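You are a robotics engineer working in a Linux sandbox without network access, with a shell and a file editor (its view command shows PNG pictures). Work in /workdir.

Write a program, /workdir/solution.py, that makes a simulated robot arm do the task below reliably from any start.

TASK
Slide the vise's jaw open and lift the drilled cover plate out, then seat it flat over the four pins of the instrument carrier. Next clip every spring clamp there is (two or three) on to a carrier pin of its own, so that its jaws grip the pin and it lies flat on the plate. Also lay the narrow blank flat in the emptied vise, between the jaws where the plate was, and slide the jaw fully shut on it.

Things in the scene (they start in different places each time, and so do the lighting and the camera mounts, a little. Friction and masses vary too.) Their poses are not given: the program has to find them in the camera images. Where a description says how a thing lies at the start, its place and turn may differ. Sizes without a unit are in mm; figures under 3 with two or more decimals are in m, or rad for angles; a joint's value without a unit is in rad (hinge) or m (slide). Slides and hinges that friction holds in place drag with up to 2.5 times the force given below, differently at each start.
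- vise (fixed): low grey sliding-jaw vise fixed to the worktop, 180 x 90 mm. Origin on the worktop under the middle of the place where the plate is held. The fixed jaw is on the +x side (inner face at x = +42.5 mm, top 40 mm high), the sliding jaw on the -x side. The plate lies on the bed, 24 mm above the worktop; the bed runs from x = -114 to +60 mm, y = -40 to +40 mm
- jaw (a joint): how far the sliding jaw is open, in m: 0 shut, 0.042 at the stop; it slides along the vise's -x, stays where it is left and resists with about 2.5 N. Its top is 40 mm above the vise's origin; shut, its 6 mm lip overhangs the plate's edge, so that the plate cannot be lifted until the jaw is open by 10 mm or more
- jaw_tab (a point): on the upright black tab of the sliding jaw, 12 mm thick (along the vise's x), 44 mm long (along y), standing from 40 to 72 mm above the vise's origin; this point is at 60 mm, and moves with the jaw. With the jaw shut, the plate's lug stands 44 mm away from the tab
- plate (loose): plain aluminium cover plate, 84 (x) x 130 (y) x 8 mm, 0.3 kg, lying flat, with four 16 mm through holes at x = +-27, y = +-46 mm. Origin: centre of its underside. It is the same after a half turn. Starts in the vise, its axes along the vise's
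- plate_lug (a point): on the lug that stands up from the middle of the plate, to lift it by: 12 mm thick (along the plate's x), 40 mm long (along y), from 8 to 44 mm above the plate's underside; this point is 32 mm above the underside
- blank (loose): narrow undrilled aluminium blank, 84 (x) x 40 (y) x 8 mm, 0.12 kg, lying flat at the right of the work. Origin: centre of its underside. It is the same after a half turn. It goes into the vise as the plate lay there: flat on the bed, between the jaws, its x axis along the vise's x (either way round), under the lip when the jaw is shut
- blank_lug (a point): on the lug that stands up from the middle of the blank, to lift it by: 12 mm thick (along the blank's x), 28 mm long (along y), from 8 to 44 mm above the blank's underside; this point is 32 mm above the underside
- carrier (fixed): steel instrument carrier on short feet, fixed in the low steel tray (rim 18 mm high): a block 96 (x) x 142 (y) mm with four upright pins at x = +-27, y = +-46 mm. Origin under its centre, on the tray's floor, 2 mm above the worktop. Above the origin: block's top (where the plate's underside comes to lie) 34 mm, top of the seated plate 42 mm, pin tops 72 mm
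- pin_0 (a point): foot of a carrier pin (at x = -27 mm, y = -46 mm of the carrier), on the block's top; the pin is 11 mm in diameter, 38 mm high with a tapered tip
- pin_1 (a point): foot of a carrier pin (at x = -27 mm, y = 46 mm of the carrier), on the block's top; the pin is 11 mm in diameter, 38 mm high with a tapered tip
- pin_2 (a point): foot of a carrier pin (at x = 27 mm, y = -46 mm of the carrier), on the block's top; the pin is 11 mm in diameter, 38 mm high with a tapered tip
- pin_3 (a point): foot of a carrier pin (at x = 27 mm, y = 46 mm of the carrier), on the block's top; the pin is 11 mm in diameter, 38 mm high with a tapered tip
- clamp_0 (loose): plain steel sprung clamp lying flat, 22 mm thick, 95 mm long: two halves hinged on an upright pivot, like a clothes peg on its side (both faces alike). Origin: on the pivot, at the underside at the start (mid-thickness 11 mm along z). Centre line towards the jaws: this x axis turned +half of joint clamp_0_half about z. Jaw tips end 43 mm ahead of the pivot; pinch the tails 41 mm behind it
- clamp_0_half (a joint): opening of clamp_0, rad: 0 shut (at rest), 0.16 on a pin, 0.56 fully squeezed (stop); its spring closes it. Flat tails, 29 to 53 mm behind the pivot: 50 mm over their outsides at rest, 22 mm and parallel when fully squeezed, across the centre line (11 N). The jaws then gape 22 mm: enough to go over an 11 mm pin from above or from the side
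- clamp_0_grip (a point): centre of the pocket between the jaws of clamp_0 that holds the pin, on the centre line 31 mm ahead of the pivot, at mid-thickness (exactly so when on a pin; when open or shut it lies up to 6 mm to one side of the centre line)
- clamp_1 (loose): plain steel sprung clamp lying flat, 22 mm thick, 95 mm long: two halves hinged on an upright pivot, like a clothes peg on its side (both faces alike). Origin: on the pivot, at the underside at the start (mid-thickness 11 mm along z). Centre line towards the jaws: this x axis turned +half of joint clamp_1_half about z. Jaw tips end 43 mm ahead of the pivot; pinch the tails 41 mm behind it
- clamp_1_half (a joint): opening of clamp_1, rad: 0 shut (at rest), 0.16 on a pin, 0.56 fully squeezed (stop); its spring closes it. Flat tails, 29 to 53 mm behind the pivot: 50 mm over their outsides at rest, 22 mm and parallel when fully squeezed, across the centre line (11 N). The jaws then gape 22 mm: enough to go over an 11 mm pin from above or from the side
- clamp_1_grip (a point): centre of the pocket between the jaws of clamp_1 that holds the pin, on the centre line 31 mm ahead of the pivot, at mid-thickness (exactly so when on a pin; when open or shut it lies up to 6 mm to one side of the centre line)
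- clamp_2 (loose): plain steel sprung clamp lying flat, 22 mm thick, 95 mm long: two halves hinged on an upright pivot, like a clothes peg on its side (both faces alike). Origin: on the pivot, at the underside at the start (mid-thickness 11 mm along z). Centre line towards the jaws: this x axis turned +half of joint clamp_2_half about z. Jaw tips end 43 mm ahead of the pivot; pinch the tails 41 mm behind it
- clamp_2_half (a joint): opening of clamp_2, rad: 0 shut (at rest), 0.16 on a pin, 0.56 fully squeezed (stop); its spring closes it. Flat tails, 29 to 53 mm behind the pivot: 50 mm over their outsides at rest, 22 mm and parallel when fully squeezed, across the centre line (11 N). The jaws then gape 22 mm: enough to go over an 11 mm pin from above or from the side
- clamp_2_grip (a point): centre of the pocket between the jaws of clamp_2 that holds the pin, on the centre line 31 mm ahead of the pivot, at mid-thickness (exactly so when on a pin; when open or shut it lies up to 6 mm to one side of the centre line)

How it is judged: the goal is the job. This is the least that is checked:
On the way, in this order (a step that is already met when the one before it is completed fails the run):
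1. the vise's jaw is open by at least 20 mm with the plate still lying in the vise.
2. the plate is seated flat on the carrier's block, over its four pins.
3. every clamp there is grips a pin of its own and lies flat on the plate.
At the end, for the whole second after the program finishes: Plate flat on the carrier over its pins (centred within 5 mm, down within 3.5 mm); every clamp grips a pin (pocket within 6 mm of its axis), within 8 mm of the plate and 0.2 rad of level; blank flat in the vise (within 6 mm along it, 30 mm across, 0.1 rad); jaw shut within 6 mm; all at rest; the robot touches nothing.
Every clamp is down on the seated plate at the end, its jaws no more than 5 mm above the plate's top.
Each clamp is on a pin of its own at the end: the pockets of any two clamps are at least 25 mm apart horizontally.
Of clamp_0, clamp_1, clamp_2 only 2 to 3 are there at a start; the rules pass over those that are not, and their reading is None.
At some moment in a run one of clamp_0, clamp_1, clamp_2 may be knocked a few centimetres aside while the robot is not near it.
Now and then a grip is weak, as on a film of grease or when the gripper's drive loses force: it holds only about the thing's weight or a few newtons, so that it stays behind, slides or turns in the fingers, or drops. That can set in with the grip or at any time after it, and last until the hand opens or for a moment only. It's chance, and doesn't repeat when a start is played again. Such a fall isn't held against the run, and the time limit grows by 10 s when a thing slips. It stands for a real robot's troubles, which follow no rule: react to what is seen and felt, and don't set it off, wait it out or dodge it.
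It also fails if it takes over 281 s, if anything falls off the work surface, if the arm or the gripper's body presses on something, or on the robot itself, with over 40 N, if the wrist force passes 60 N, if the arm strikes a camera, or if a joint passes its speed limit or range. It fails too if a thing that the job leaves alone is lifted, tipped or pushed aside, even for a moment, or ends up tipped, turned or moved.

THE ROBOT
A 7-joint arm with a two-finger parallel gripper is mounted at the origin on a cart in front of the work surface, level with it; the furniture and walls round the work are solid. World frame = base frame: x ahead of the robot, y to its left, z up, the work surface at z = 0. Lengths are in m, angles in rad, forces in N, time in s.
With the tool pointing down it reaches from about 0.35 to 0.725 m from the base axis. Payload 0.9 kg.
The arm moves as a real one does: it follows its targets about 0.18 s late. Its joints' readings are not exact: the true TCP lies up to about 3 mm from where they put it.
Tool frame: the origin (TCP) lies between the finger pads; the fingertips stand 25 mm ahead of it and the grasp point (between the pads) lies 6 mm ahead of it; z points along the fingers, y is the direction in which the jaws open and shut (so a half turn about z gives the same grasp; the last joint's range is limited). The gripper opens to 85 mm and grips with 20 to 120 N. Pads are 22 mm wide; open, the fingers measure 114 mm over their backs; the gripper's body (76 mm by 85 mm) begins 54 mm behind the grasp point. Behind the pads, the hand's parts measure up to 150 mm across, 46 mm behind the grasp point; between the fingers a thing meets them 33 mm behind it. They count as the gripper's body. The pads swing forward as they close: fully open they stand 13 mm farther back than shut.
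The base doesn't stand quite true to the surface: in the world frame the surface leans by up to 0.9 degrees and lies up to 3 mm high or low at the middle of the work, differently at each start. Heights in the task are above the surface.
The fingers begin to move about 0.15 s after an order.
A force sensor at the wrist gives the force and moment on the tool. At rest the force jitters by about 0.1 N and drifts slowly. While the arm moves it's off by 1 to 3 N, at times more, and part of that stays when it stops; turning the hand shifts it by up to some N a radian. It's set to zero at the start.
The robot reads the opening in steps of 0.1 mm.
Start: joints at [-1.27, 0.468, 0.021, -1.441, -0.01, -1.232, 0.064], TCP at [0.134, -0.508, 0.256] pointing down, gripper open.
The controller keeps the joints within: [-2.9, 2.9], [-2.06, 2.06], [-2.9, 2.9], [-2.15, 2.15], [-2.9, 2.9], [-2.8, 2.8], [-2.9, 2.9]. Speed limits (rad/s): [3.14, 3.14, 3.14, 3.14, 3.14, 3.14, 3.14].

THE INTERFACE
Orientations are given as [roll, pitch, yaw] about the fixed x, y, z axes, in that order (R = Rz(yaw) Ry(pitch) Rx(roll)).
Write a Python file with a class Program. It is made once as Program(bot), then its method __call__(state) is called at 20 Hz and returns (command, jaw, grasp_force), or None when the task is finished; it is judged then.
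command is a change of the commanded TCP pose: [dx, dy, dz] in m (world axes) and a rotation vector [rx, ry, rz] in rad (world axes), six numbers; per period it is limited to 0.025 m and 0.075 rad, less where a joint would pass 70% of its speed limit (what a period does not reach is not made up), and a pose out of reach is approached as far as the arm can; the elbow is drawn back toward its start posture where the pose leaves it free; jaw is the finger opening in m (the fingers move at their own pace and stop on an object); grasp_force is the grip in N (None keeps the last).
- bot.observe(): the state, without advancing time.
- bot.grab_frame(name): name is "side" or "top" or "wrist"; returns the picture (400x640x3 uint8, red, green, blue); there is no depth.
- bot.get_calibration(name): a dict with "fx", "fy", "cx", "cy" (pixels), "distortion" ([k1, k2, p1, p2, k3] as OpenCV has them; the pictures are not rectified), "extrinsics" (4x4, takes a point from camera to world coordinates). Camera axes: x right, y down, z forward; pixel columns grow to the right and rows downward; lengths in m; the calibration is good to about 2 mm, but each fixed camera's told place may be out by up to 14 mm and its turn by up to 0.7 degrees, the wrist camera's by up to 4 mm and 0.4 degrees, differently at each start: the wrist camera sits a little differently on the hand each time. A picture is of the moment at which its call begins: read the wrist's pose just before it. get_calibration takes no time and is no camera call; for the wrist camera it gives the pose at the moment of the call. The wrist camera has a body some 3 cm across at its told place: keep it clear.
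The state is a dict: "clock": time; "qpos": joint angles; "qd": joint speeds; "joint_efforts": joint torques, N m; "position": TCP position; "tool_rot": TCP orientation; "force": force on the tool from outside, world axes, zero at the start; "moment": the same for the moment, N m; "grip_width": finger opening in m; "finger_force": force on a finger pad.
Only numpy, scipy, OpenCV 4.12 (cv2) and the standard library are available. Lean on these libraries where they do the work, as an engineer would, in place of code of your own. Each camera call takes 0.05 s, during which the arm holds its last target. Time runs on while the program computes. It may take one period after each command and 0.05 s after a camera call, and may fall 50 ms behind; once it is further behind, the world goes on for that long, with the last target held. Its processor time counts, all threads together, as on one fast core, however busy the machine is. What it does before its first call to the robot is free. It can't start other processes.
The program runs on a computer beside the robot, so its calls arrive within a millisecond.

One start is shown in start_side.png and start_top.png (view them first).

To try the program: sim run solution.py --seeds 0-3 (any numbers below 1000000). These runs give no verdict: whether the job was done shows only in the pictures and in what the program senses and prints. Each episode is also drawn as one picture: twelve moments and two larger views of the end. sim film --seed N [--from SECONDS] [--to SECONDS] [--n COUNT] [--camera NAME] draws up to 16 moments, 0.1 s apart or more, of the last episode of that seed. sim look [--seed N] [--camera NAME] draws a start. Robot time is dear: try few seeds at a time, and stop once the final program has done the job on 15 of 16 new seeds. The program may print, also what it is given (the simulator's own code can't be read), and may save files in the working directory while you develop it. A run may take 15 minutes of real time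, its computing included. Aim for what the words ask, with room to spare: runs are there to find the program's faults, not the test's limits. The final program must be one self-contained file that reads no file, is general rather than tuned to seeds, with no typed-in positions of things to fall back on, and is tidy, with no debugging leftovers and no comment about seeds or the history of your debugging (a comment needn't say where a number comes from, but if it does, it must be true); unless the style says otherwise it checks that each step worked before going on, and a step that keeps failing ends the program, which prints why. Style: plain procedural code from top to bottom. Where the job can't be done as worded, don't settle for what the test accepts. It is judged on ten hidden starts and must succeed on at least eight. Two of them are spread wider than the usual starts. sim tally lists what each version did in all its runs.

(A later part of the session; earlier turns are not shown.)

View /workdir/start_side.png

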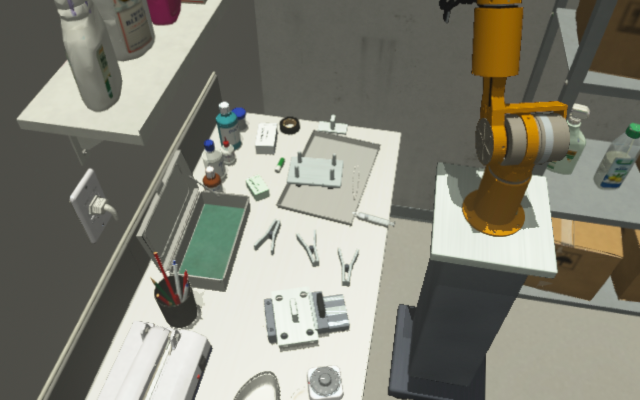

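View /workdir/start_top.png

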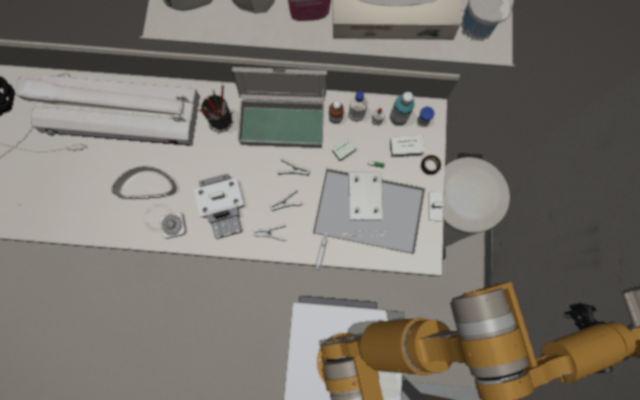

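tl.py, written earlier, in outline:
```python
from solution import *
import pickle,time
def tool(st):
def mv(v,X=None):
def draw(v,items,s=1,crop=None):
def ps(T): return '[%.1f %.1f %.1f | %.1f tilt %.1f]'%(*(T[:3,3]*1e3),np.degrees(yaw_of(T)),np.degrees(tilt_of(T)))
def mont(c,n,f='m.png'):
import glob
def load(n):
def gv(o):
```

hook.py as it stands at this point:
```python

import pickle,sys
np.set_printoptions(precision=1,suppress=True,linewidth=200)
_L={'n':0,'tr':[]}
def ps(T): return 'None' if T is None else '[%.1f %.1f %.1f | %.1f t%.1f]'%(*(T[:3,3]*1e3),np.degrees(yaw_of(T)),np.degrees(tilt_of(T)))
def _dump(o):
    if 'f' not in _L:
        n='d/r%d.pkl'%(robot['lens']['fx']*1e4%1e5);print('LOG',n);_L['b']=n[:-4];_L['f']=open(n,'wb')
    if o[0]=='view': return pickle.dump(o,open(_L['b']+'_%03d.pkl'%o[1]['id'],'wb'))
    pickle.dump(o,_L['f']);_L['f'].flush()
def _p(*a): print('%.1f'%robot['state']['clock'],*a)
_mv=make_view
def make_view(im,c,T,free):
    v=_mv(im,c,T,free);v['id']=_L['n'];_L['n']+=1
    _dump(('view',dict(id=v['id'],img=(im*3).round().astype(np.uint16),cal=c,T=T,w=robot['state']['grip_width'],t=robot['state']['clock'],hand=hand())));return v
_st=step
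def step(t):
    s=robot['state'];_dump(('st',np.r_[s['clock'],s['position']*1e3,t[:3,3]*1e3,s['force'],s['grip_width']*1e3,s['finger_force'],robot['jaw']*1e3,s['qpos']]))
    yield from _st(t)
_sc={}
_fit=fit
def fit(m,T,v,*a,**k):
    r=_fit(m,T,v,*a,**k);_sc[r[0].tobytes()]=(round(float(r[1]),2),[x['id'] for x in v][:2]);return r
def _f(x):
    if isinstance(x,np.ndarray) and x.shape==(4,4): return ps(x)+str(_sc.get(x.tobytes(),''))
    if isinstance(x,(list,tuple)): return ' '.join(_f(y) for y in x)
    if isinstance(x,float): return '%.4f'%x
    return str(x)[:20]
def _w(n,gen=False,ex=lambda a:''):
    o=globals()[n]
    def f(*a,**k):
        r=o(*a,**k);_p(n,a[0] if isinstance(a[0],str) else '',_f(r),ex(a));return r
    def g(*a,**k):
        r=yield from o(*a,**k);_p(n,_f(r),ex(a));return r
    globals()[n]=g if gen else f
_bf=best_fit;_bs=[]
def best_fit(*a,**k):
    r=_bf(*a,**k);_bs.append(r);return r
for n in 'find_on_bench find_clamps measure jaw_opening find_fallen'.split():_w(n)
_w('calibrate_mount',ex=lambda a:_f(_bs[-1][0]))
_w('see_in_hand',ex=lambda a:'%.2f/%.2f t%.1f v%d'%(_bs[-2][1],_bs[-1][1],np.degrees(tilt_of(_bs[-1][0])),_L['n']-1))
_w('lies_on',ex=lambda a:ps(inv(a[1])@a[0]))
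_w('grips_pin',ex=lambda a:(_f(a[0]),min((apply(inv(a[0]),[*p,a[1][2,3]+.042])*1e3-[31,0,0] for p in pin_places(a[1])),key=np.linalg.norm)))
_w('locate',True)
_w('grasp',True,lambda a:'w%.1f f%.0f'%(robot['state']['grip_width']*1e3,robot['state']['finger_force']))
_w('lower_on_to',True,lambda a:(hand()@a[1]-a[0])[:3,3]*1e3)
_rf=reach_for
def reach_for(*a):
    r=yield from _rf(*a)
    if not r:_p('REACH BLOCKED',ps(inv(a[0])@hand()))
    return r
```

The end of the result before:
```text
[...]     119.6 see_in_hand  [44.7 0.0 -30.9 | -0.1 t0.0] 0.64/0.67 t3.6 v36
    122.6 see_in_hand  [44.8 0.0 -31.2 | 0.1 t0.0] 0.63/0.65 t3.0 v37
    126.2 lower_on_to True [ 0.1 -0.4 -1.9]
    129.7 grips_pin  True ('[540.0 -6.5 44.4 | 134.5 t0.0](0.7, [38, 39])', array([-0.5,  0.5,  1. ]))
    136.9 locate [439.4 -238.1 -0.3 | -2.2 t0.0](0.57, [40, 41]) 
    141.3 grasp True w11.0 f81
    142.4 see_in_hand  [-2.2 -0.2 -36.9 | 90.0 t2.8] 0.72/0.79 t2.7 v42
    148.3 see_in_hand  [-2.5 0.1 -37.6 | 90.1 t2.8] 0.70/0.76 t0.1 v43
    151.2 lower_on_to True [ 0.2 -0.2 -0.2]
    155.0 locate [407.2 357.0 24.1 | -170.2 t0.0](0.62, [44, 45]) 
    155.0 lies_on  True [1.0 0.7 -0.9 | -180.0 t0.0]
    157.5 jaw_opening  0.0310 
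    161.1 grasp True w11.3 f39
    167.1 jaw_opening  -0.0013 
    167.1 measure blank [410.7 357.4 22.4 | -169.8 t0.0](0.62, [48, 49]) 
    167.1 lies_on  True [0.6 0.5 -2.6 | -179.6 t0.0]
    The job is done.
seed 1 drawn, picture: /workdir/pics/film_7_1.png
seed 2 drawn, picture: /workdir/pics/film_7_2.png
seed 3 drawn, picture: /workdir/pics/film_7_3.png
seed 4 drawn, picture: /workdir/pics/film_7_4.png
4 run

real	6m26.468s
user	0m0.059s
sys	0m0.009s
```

```bash
cd /workdir; sed -i "s/robot\['lens'\]\['fx'\]\*1e4%1e5/robot['lens']['extrinsics'][0][3]*1e9%9e4+1e4/" hook.py; python3 - <<'E'
from tl import *
V,S=load(95346);print(len(V),S[-1,0],[round(V[i]['t'],1) for i in(20,21,22,23,42,43)])
f=np.linalg.norm(S[:,7:10],axis=1);print(np.c_[S[:,0],f][f>21].round(1).tolist())
tr(S,64.2,71.5,6);print(abs(S[:,13:]).max(0))
mont([draw(gv(V[i]),[],1) for i in (20,21,22,23,42,43)],3)
E
```

View /workdir/m.png

View /workdir/pics/film_7_4.png

```text
50 166.9 [63.8, 69.6, 74.0, 80.0, 149.7, 151.1]
[[41.8, 25.2], [50.1, 24.7], [50.1, 27.5], [50.2, 22.4], [68.2, 22.6], [68.3, 22.2], [68.3, 21.8], [135.2, 27.4], [135.2, 24.0], [135.3, 24.0], [135.3, 22.5], [163.2, 21.1], [163.3, 21.1], [163.4, 23.5], [163.4, 22.5], [163.4, 22.3], [163.5, 21.7]]
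64.39 [406.2 198.9 135.6] [-4.2  2.1 -0.6] [-0.  -0.2 -0. ] [70.  0. 61.]
64.69 [393.8 203.1 135.5] [-19.4   9.9  -0.5] [0.8 0.1 0.1] [61.  0. 61.]
64.99 [375.1 213.  133.5] [ -1.9   0.5 -24. ] [-0.1  0.   0.2] [61.  0. 61.]
65.29 [373.6 214.6  98.4] [ -0.4  -1.1 -29.7] [ 0.2 -0.  -0.5] [61.  0. 61.]
65.59 [373.1 213.8  70.8] [ 0.1 -0.3 -3.5] [-0.3 -0.3 -0.2] [61.  0. 61.]
65.89 [373.2 213.6  68.4] [-0.  -0.1 -1.1] [ 0.  -0.2  0. ] [61.  0. 61.]
66.19 [373.3 213.5  66.2] [-0.1  0.  -7.5] [ 0.3  0.  -0.2] [61.  0. 61.]
66.49 [373.3 213.1  56.4] [-0.   0.4 -8.2] [-0.3 -0.2 -0.4] [61.  0. 61.]
66.79 [373.5 212.9  46.1] [-0.3  0.6 -8.3] [0.  0.5 0.6] [61.  0. 61.]
67.09 [373.3 213.1  35.7] [-0.1  0.4 -8.3] [-0.3  0.2 -0.3] [61.  0. 61.]
67.39 [373.2 213.1  28.5] [ 0.1  0.4 -1.1] [-0.   0.1 -0.1] [61.   0.  58.1]
67.69 [373.1 213.4  28. ] [ 0.1  0.1 -0.7] [-0.  -0.1 -0.2] [52.4  0.  40.6]
67.99 [373.5 213.8  28. ] [-0.2 -0.2 -0.3] [-0.6  1.4 13.2] [35.2 10.1 23.2]
68.29 [373.4 213.7  28.1] [-0.3 -0.1  0.7] [-3.7  1.4 21.8] [20.2 48.1  5.8]
68.59 [373.4 213.7  28.2] [-0.4 -0.1  1.4] [-0.9  0.3  6.4] [20.2 48.6  0. ]
68.89 [371.8 212.9  31.2] [ 1.2  0.8 21.8] [ 0.6  0.1 -0.8] [20.1 48.8  0. ]
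69.19 [372.7 212.8  61.3] [0.2 0.8 8.3] [-0.5  0.6 -0.1] [20.1 48.9  0. ]
69.59 [372.8 213.   69.8] [0.2 0.6 1. ] [-0.2 -0.2 -0.6] [20.1 48.8  0. ]
70.18 [372.5 213.4  79.5] [ 0.5  0.2 25.5] [-1.   1.2 -0.5] [20.1 48.8  0. ]
70.48 [373.5 213.9 112.9] [-0.6 -1.3  7.2] [ 0.2 -0.1 -0.8] [20.1 48.9  0. ]
70.78 [374.4 210.1 121.4] [ -2.3 -11.9  -1.3] [ 0.1  0.3 -0.3] [20.1 48.9  0. ]
71.08 [372.6 191.6 121.6] [ -2.  -20.9  -1.4] [-0.3  0.8 -0.7] [20.1 48.9  0. ]
71.38 [371.1 161.6 121.6] [ -2.4 -27.   -1.4] [-0.5 -1.1 -1.2] [20.1 48.9  0. ]
[1.27 0.82 0.59 2.14 0.44 1.25 2.37]
```

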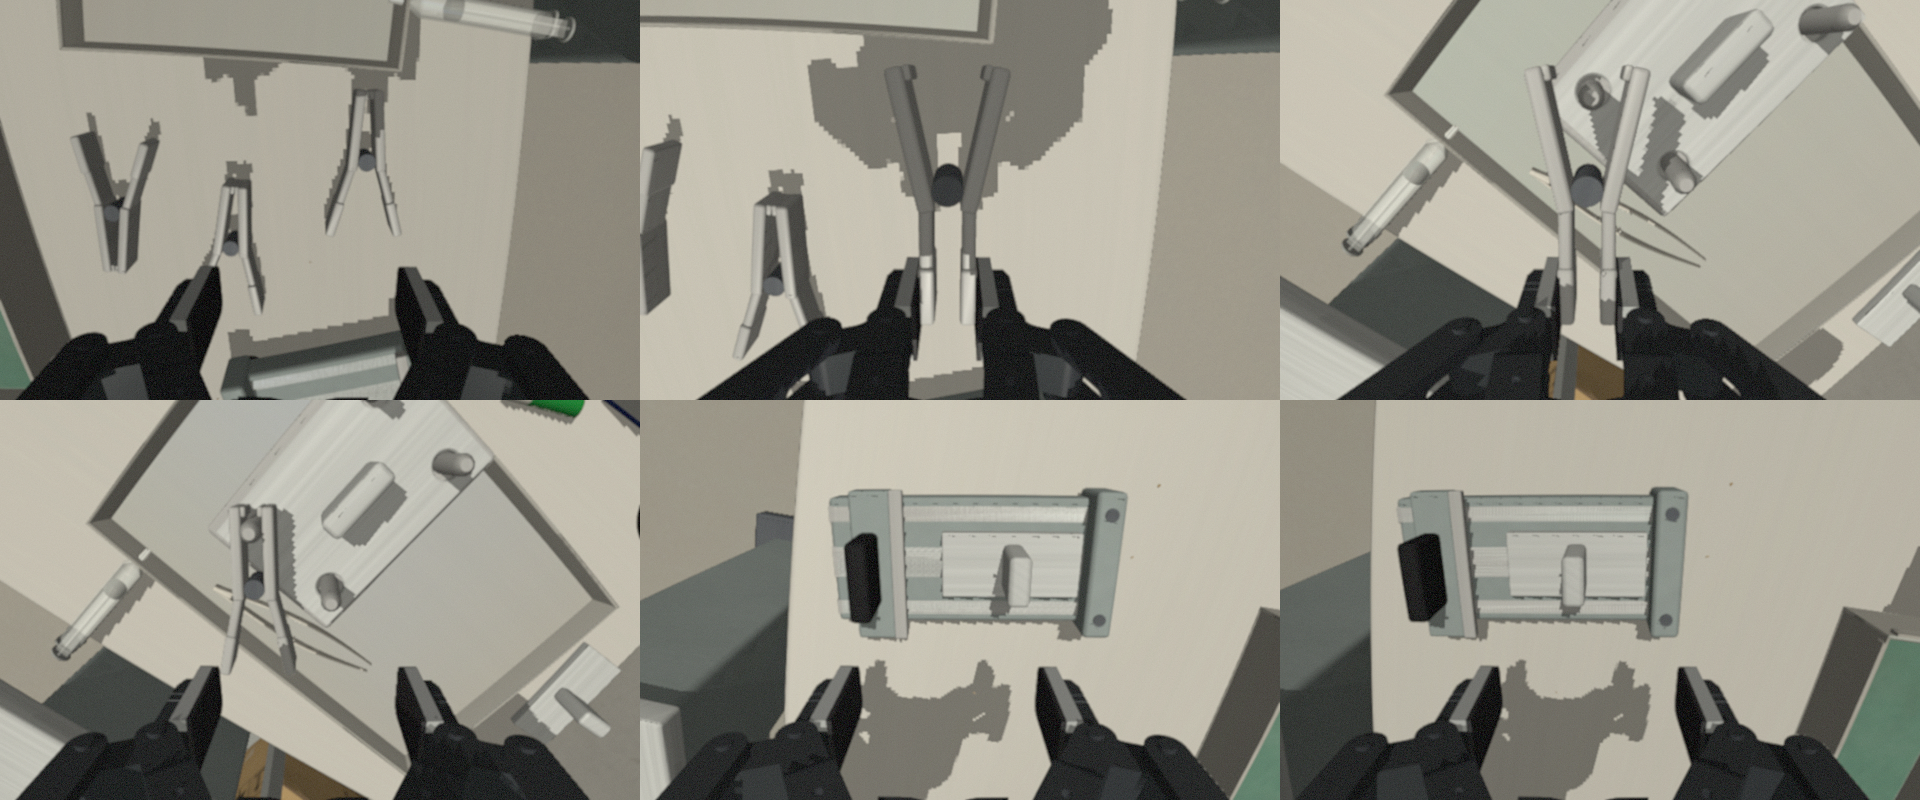

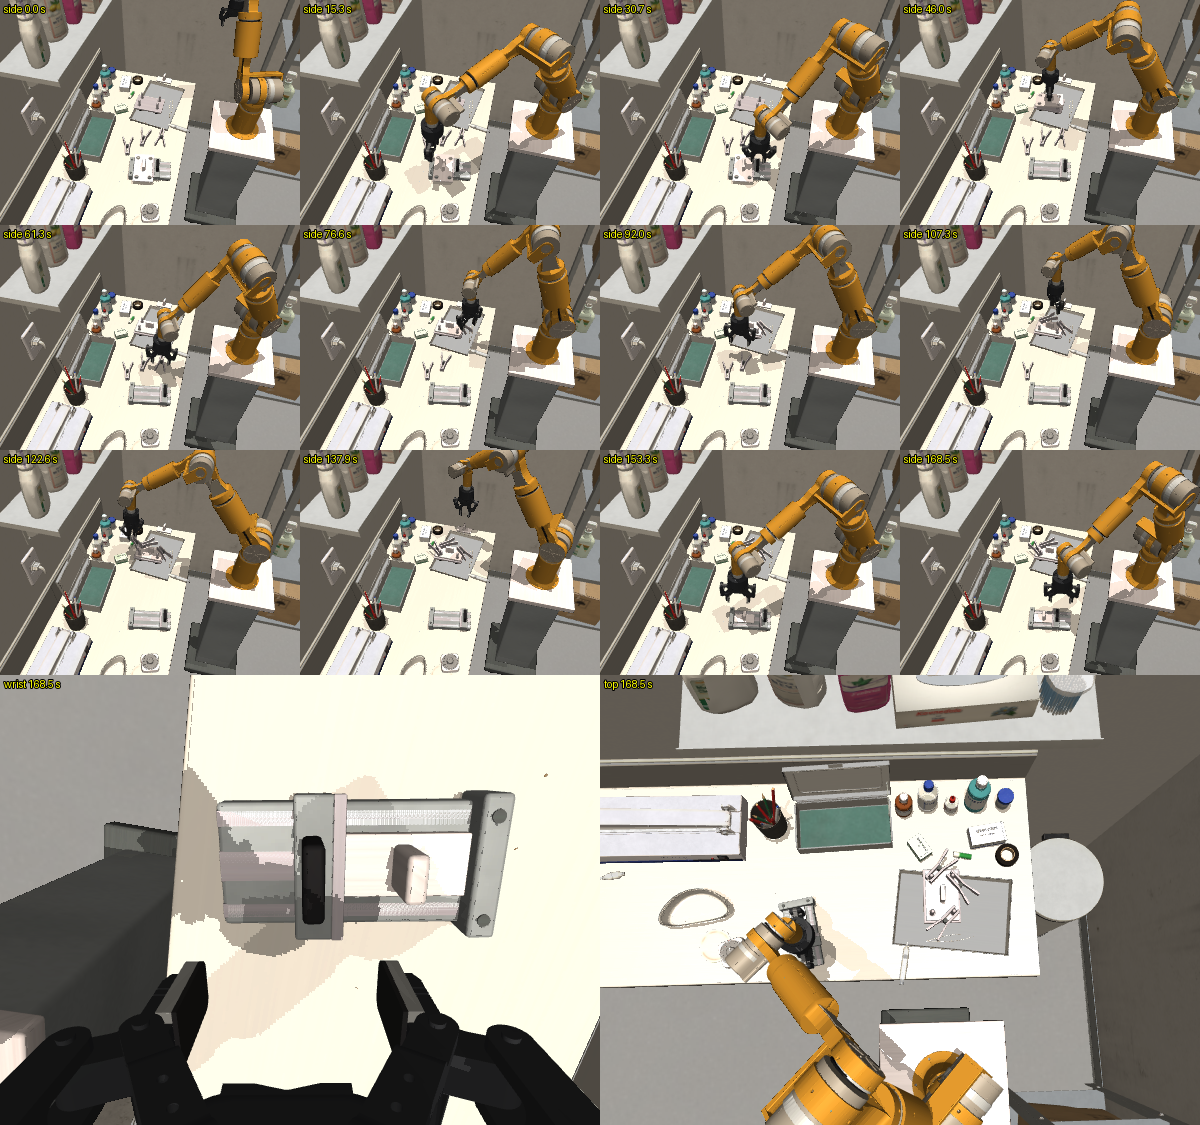

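```bash
cd /workdir; cat > a3.py <<'E'
from tl import *
from scipy.optimize import minimize
V,S=load(95346);G={i:gv(V[i]) for i in V if i}
def cm(op,p):
    parts = [ring(0, 0, 22+p[8], 5.4+p[9]), post(0, 0, 8, 22, 5.4+p[9])]
    h=22+p[10]
    for s in (1, -1):
        half = join(wall((-5, (9.3+p[0]) * s), (43, (4.9+p[1]) * s), 5.4+p[2], h),
                    wall((-25.5, (16.2+p[3]) * s), (-5, (9.3+p[11]) * s), 4.6+p[4], h),
                    wall((-48.6, (22.8+p[5]) * s), (-25.5, (16.2+p[6]) * s), 5+p[7], h),
                    *[line((43+p[12], 0, z), (43+p[12], 7.5 * s, z), step=1.2) for z in (0, h)],
                    *[line((-49.3, 20.4 * s, z), (-47.9, 25.2 * s, z), step=1.2) for z in (0, h)])
        parts.append(placed(half, pose(yaw=s * op / 2)))
    return join(*parts)
C=[[0,P(370.9,174.6,-1.6,-93.4),[19,20]],[0,P(461.2,228.5,-.3,-100.2),[25,26]],[0,P(537.2,200,-.4,80),[31,32]],[1,P(392.7,11.6,39.6,35.4),[23,24]],[1,P(478.6,-52.4,41.4,35.7),[29,30]],[1,P(529.7,-3.6,39.7,129.2),[35,36]]]+[[2,V[i]['hand']@P(43.8,0,-30,-.3),[i]] for i in(21,22,27,28,33,34)]
p=np.zeros(16)
def ms(p):return [cm(a+p[13+k]*.03,p) for k,a in enumerate((0,.16,.56))]
def sc(p):
    M=ms(p);return np.array([support(M[k],T,[G[i] for i in v]) for k,T,v in C])
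print(sc(p))
for it in range(5):
    M=ms(p)
    for c in C:c[1]=fit(M[c[0]],c[1],[G[i] for i in c[2]],LEVEL,(1.5,1))[0]
    for j in range(16):
        p=max((p+np.eye(16)[j]*d for d in(0,-.2,.2)),key=lambda q:sc(q).mean())
    print(p,sc(p))
print([ps(c[1]) for c in C[:6]])
for a in (.3,.6,1):
  for r in (3.3,4):
    m=join(box(-48+a,48-a,-71+a,71-a,10,34-a,foot=False),*[join(post(x,y,34,68,5.5),ring(x,y,72,r)) for x,y in PINS]);T,s=fit(m,P(461.1,-2.3,-3.3,83.4),[G[8],G[9]]);print(a,r,ps(T),s)
for a in (.2,.5,.8):
  for b in (0,.3):
    m=join(box(-42+b,42-b,-20+b,20-b,b,8-b),box(-6+a,6-a,-14+a,14-a,8,44-a))
    print(a,b,[(ps(T),round(s,2)) for T,s in (fit(m,P(439.3,-239.1,-8.5,1.4),[G[37],G[38]]),fit(m,P(409.5,362.7,22.4,10),[G[41],G[42]]))])
W=[G[i] for i in range(1,8)]
for T in search(CLAMP_SHUT,W,BENCH,0,10):
    near=sorted(W,key=lambda v:np.linalg.norm((v['T']@pose(z=.36))[:2,3]-T[:2,3]))[:3]
    print([(ps(T),round(s,2)) for T,s in (fit(CLAMP_SHUT,T,W),fit(M[0],T,W),best_fit(M[0],[T@pose(z=z) for z in(-.006,0,.006)],near,LEVEL))])
E
OMP_NUM_THREADS=1 python3 a3.py | sed 's/np.float64//g'
```

```text
[0.64 0.66 0.67 0.64 0.39 0.7  0.64 0.56 0.6  0.61 0.48 0.43]
[-0.2  0.2  0.2 -0.2  0.  -0.2 -0.2  0.2 -0.2  0.2  0.2  0.   0.   0.  -0.2  0.2] [0.66 0.68 0.71 0.65 0.41 0.71 0.73 0.63 0.71 0.66 0.66 0.66]
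[-0.2  0.2  0.2 -0.4  0.  -0.4 -0.4  0.2 -0.2  0.2  0.2  0.2  0.   0.  -0.4  0.2] [0.67 0.69 0.72 0.65 0.41 0.72 0.72 0.67 0.72 0.69 0.68 0.67]
[-0.2  0.2  0.2 -0.6 -0.2 -0.4 -0.4  0.2 -0.4  0.2  0.2  0.2  0.   0.  -0.4  0.2] [0.67 0.69 0.72 0.65 0.41 0.72 0.73 0.68 0.73 0.69 0.68 0.68]
[-0.2  0.2  0.2 -0.6 -0.2 -0.4 -0.4  0.2 -0.4  0.2  0.   0.2  0.   0.  -0.4  0.2] [0.67 0.69 0.72 0.65 0.41 0.72 0.73 0.68 0.73 0.69 0.68 0.68]
[-0.2  0.2  0.2 -0.6 -0.2 -0.4 -0.4  0.2 -0.4  0.2  0.   0.2  0.   0.  -0.4  0.2] [0.67 0.69 0.72 0.65 0.41 0.72 0.73 0.68 0.73 0.69 0.68 0.68]
['[370.9 174.4 -1.4 | -93.5 tilt 0.0]', '[461.2 228.3 0.0 | -100.2 tilt 0.0]', '[537.2 200.1 -0.2 | 79.9 tilt 0.0]', '[392.7 11.6 39.8 | 35.3 tilt 0.0]', '[478.8 -52.2 41.5 | 35.7 tilt 0.0]', '[529.7 -3.5 40.0 | 129.2 tilt 0.0]']
0.3 3.3 [462.6 -4.9 -6.3 | 81.6 tilt 0.0] 0.15689952184210965
0.3 4 [460.9 -4.7 -8.5 | 81.4 tilt 0.0] 0.1459698083823767
0.6 3.3 [461.1 -4.5 -8.4 | 81.2 tilt 0.0] 0.1479098818617766
0.6 4 [457.8 -4.4 -12.2 | 81.9 tilt 0.0] 0.1547165761716793
1 3.3 [460.4 -3.8 -10.8 | 81.9 tilt 0.0] 0.15211020627574035
1 4 [457.7 -3.9 -14.6 | 81.9 tilt 0.0] 0.17067926745027884
0.2 0 [('[439.3 -239.1 -8.5 | 1.4 tilt 0.0]', (0.55)), ('[409.4 362.7 22.4 | 10.1 tilt 0.0]', (0.56))]
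0.2 0.3 [('[439.1 -239.4 -6.9 | 1.5 tilt 0.0]', (0.61)), ('[409.1 363.0 24.3 | 10.1 tilt 0.0]', (0.58))]
0.5 0 [('[439.4 -239.2 -8.5 | 1.4 tilt 0.0]', (0.59)), ('[409.2 362.7 22.4 | 10.0 tilt 0.0]', (0.59))]
0.5 0.3 [('[439.2 -239.5 -6.8 | 1.5 tilt 0.0]', (0.65)), ('[409.2 363.0 24.1 | 10.0 tilt 0.0]', (0.61))]
0.8 0 [('[439.4 -239.2 -8.4 | 1.5 tilt 0.0]', (0.62)), ('[409.0 362.4 21.1 | 10.0 tilt 0.0]', (0.63))]
0.8 0.3 [('[439.3 -239.5 -6.9 | 1.6 tilt 0.0]', (0.66)), ('[409.2 362.9 23.7 | 10.0 tilt 0.0]', (0.62))]
[('[536.8 199.1 -4.2 | 80.5 tilt 0.0]', (0.52)), ('[536.7 199.1 -4.5 | 80.3 tilt 0.0]', (0.53)), ('[537.1 199.4 -3.2 | 80.4 tilt 0.0]', (0.59))]
[('[461.6 228.6 -3.2 | -99.1 tilt 0.0]', (0.5)), ('[461.7 228.4 -3.0 | -99.1 tilt 0.0]', (0.51)), ('[461.5 228.6 -3.0 | -99.9 tilt 0.0]', (0.61))]
[('[368.8 176.3 -9.1 | -93.3 tilt 0.0]', (0.45)), ('[368.6 176.5 -9.6 | -93.8 tilt 0.0]', (0.47)), ('[370.3 174.9 -4.8 | -92.8 tilt 0.0]', (0.7))]
[('[454.0 -34.6 3.2 | -10.8 tilt 0.0]', (0.23)), ('[453.9 -34.6 3.5 | -10.7 tilt 0.0]', (0.23)), ('[456.1 -35.7 8.9 | -11.6 tilt 0.0]', (0.28))]
[('[353.6 -30.9 -7.2 | 82.8 tilt 0.0]', (0.31)), ('[354.0 -30.9 -6.8 | 83.1 tilt 0.0]', (0.31)), ('[344.3 -36.1 -27.2 | 83.6 tilt 0.0]', (0.35))]
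[('[353.9 -42.5 -8.3 | 85.3 tilt 0.0]', (0.31)), ('[353.9 -44.3 -8.6 | 86.3 tilt 0.0]', (0.31)), ('[348.0 -50.5 -23.9 | 87.5 tilt 0.0]', (0.37))]
[('[364.6 -10.4 -1.4 | 89.1 tilt 0.0]', (0.26)), ('[364.6 -10.7 -1.6 | 89.3 tilt 0.0]', (0.26)), ('[354.3 -10.0 -22.3 | 90.5 tilt 0.0]', (0.33))]
[('[351.9 -24.3 -9.7 | 81.4 tilt 0.0]', (0.31)), ('[353.0 -24.2 -7.9 | 81.6 tilt 0.0]', (0.32)), ('[346.6 -22.1 -19.8 | 83.2 tilt 0.0]', (0.37))]
[('[366.0 12.1 2.2 | 84.1 tilt 0.0]', (0.24)), ('[366.5 11.6 2.9 | 83.9 tilt 0.0]', (0.24)), ('[355.9 14.2 -14.6 | 88.7 tilt 0.0]', (0.32))]
[('[485.0 230.7 -5.2 | 80.8 tilt 0.0]', (0.21)), ('[485.0 230.8 -5.2 | 81.2 tilt 0.0]', (0.21)), ('[485.8 231.0 -3.9 | 80.8 tilt 0.0]', (0.23))]
```

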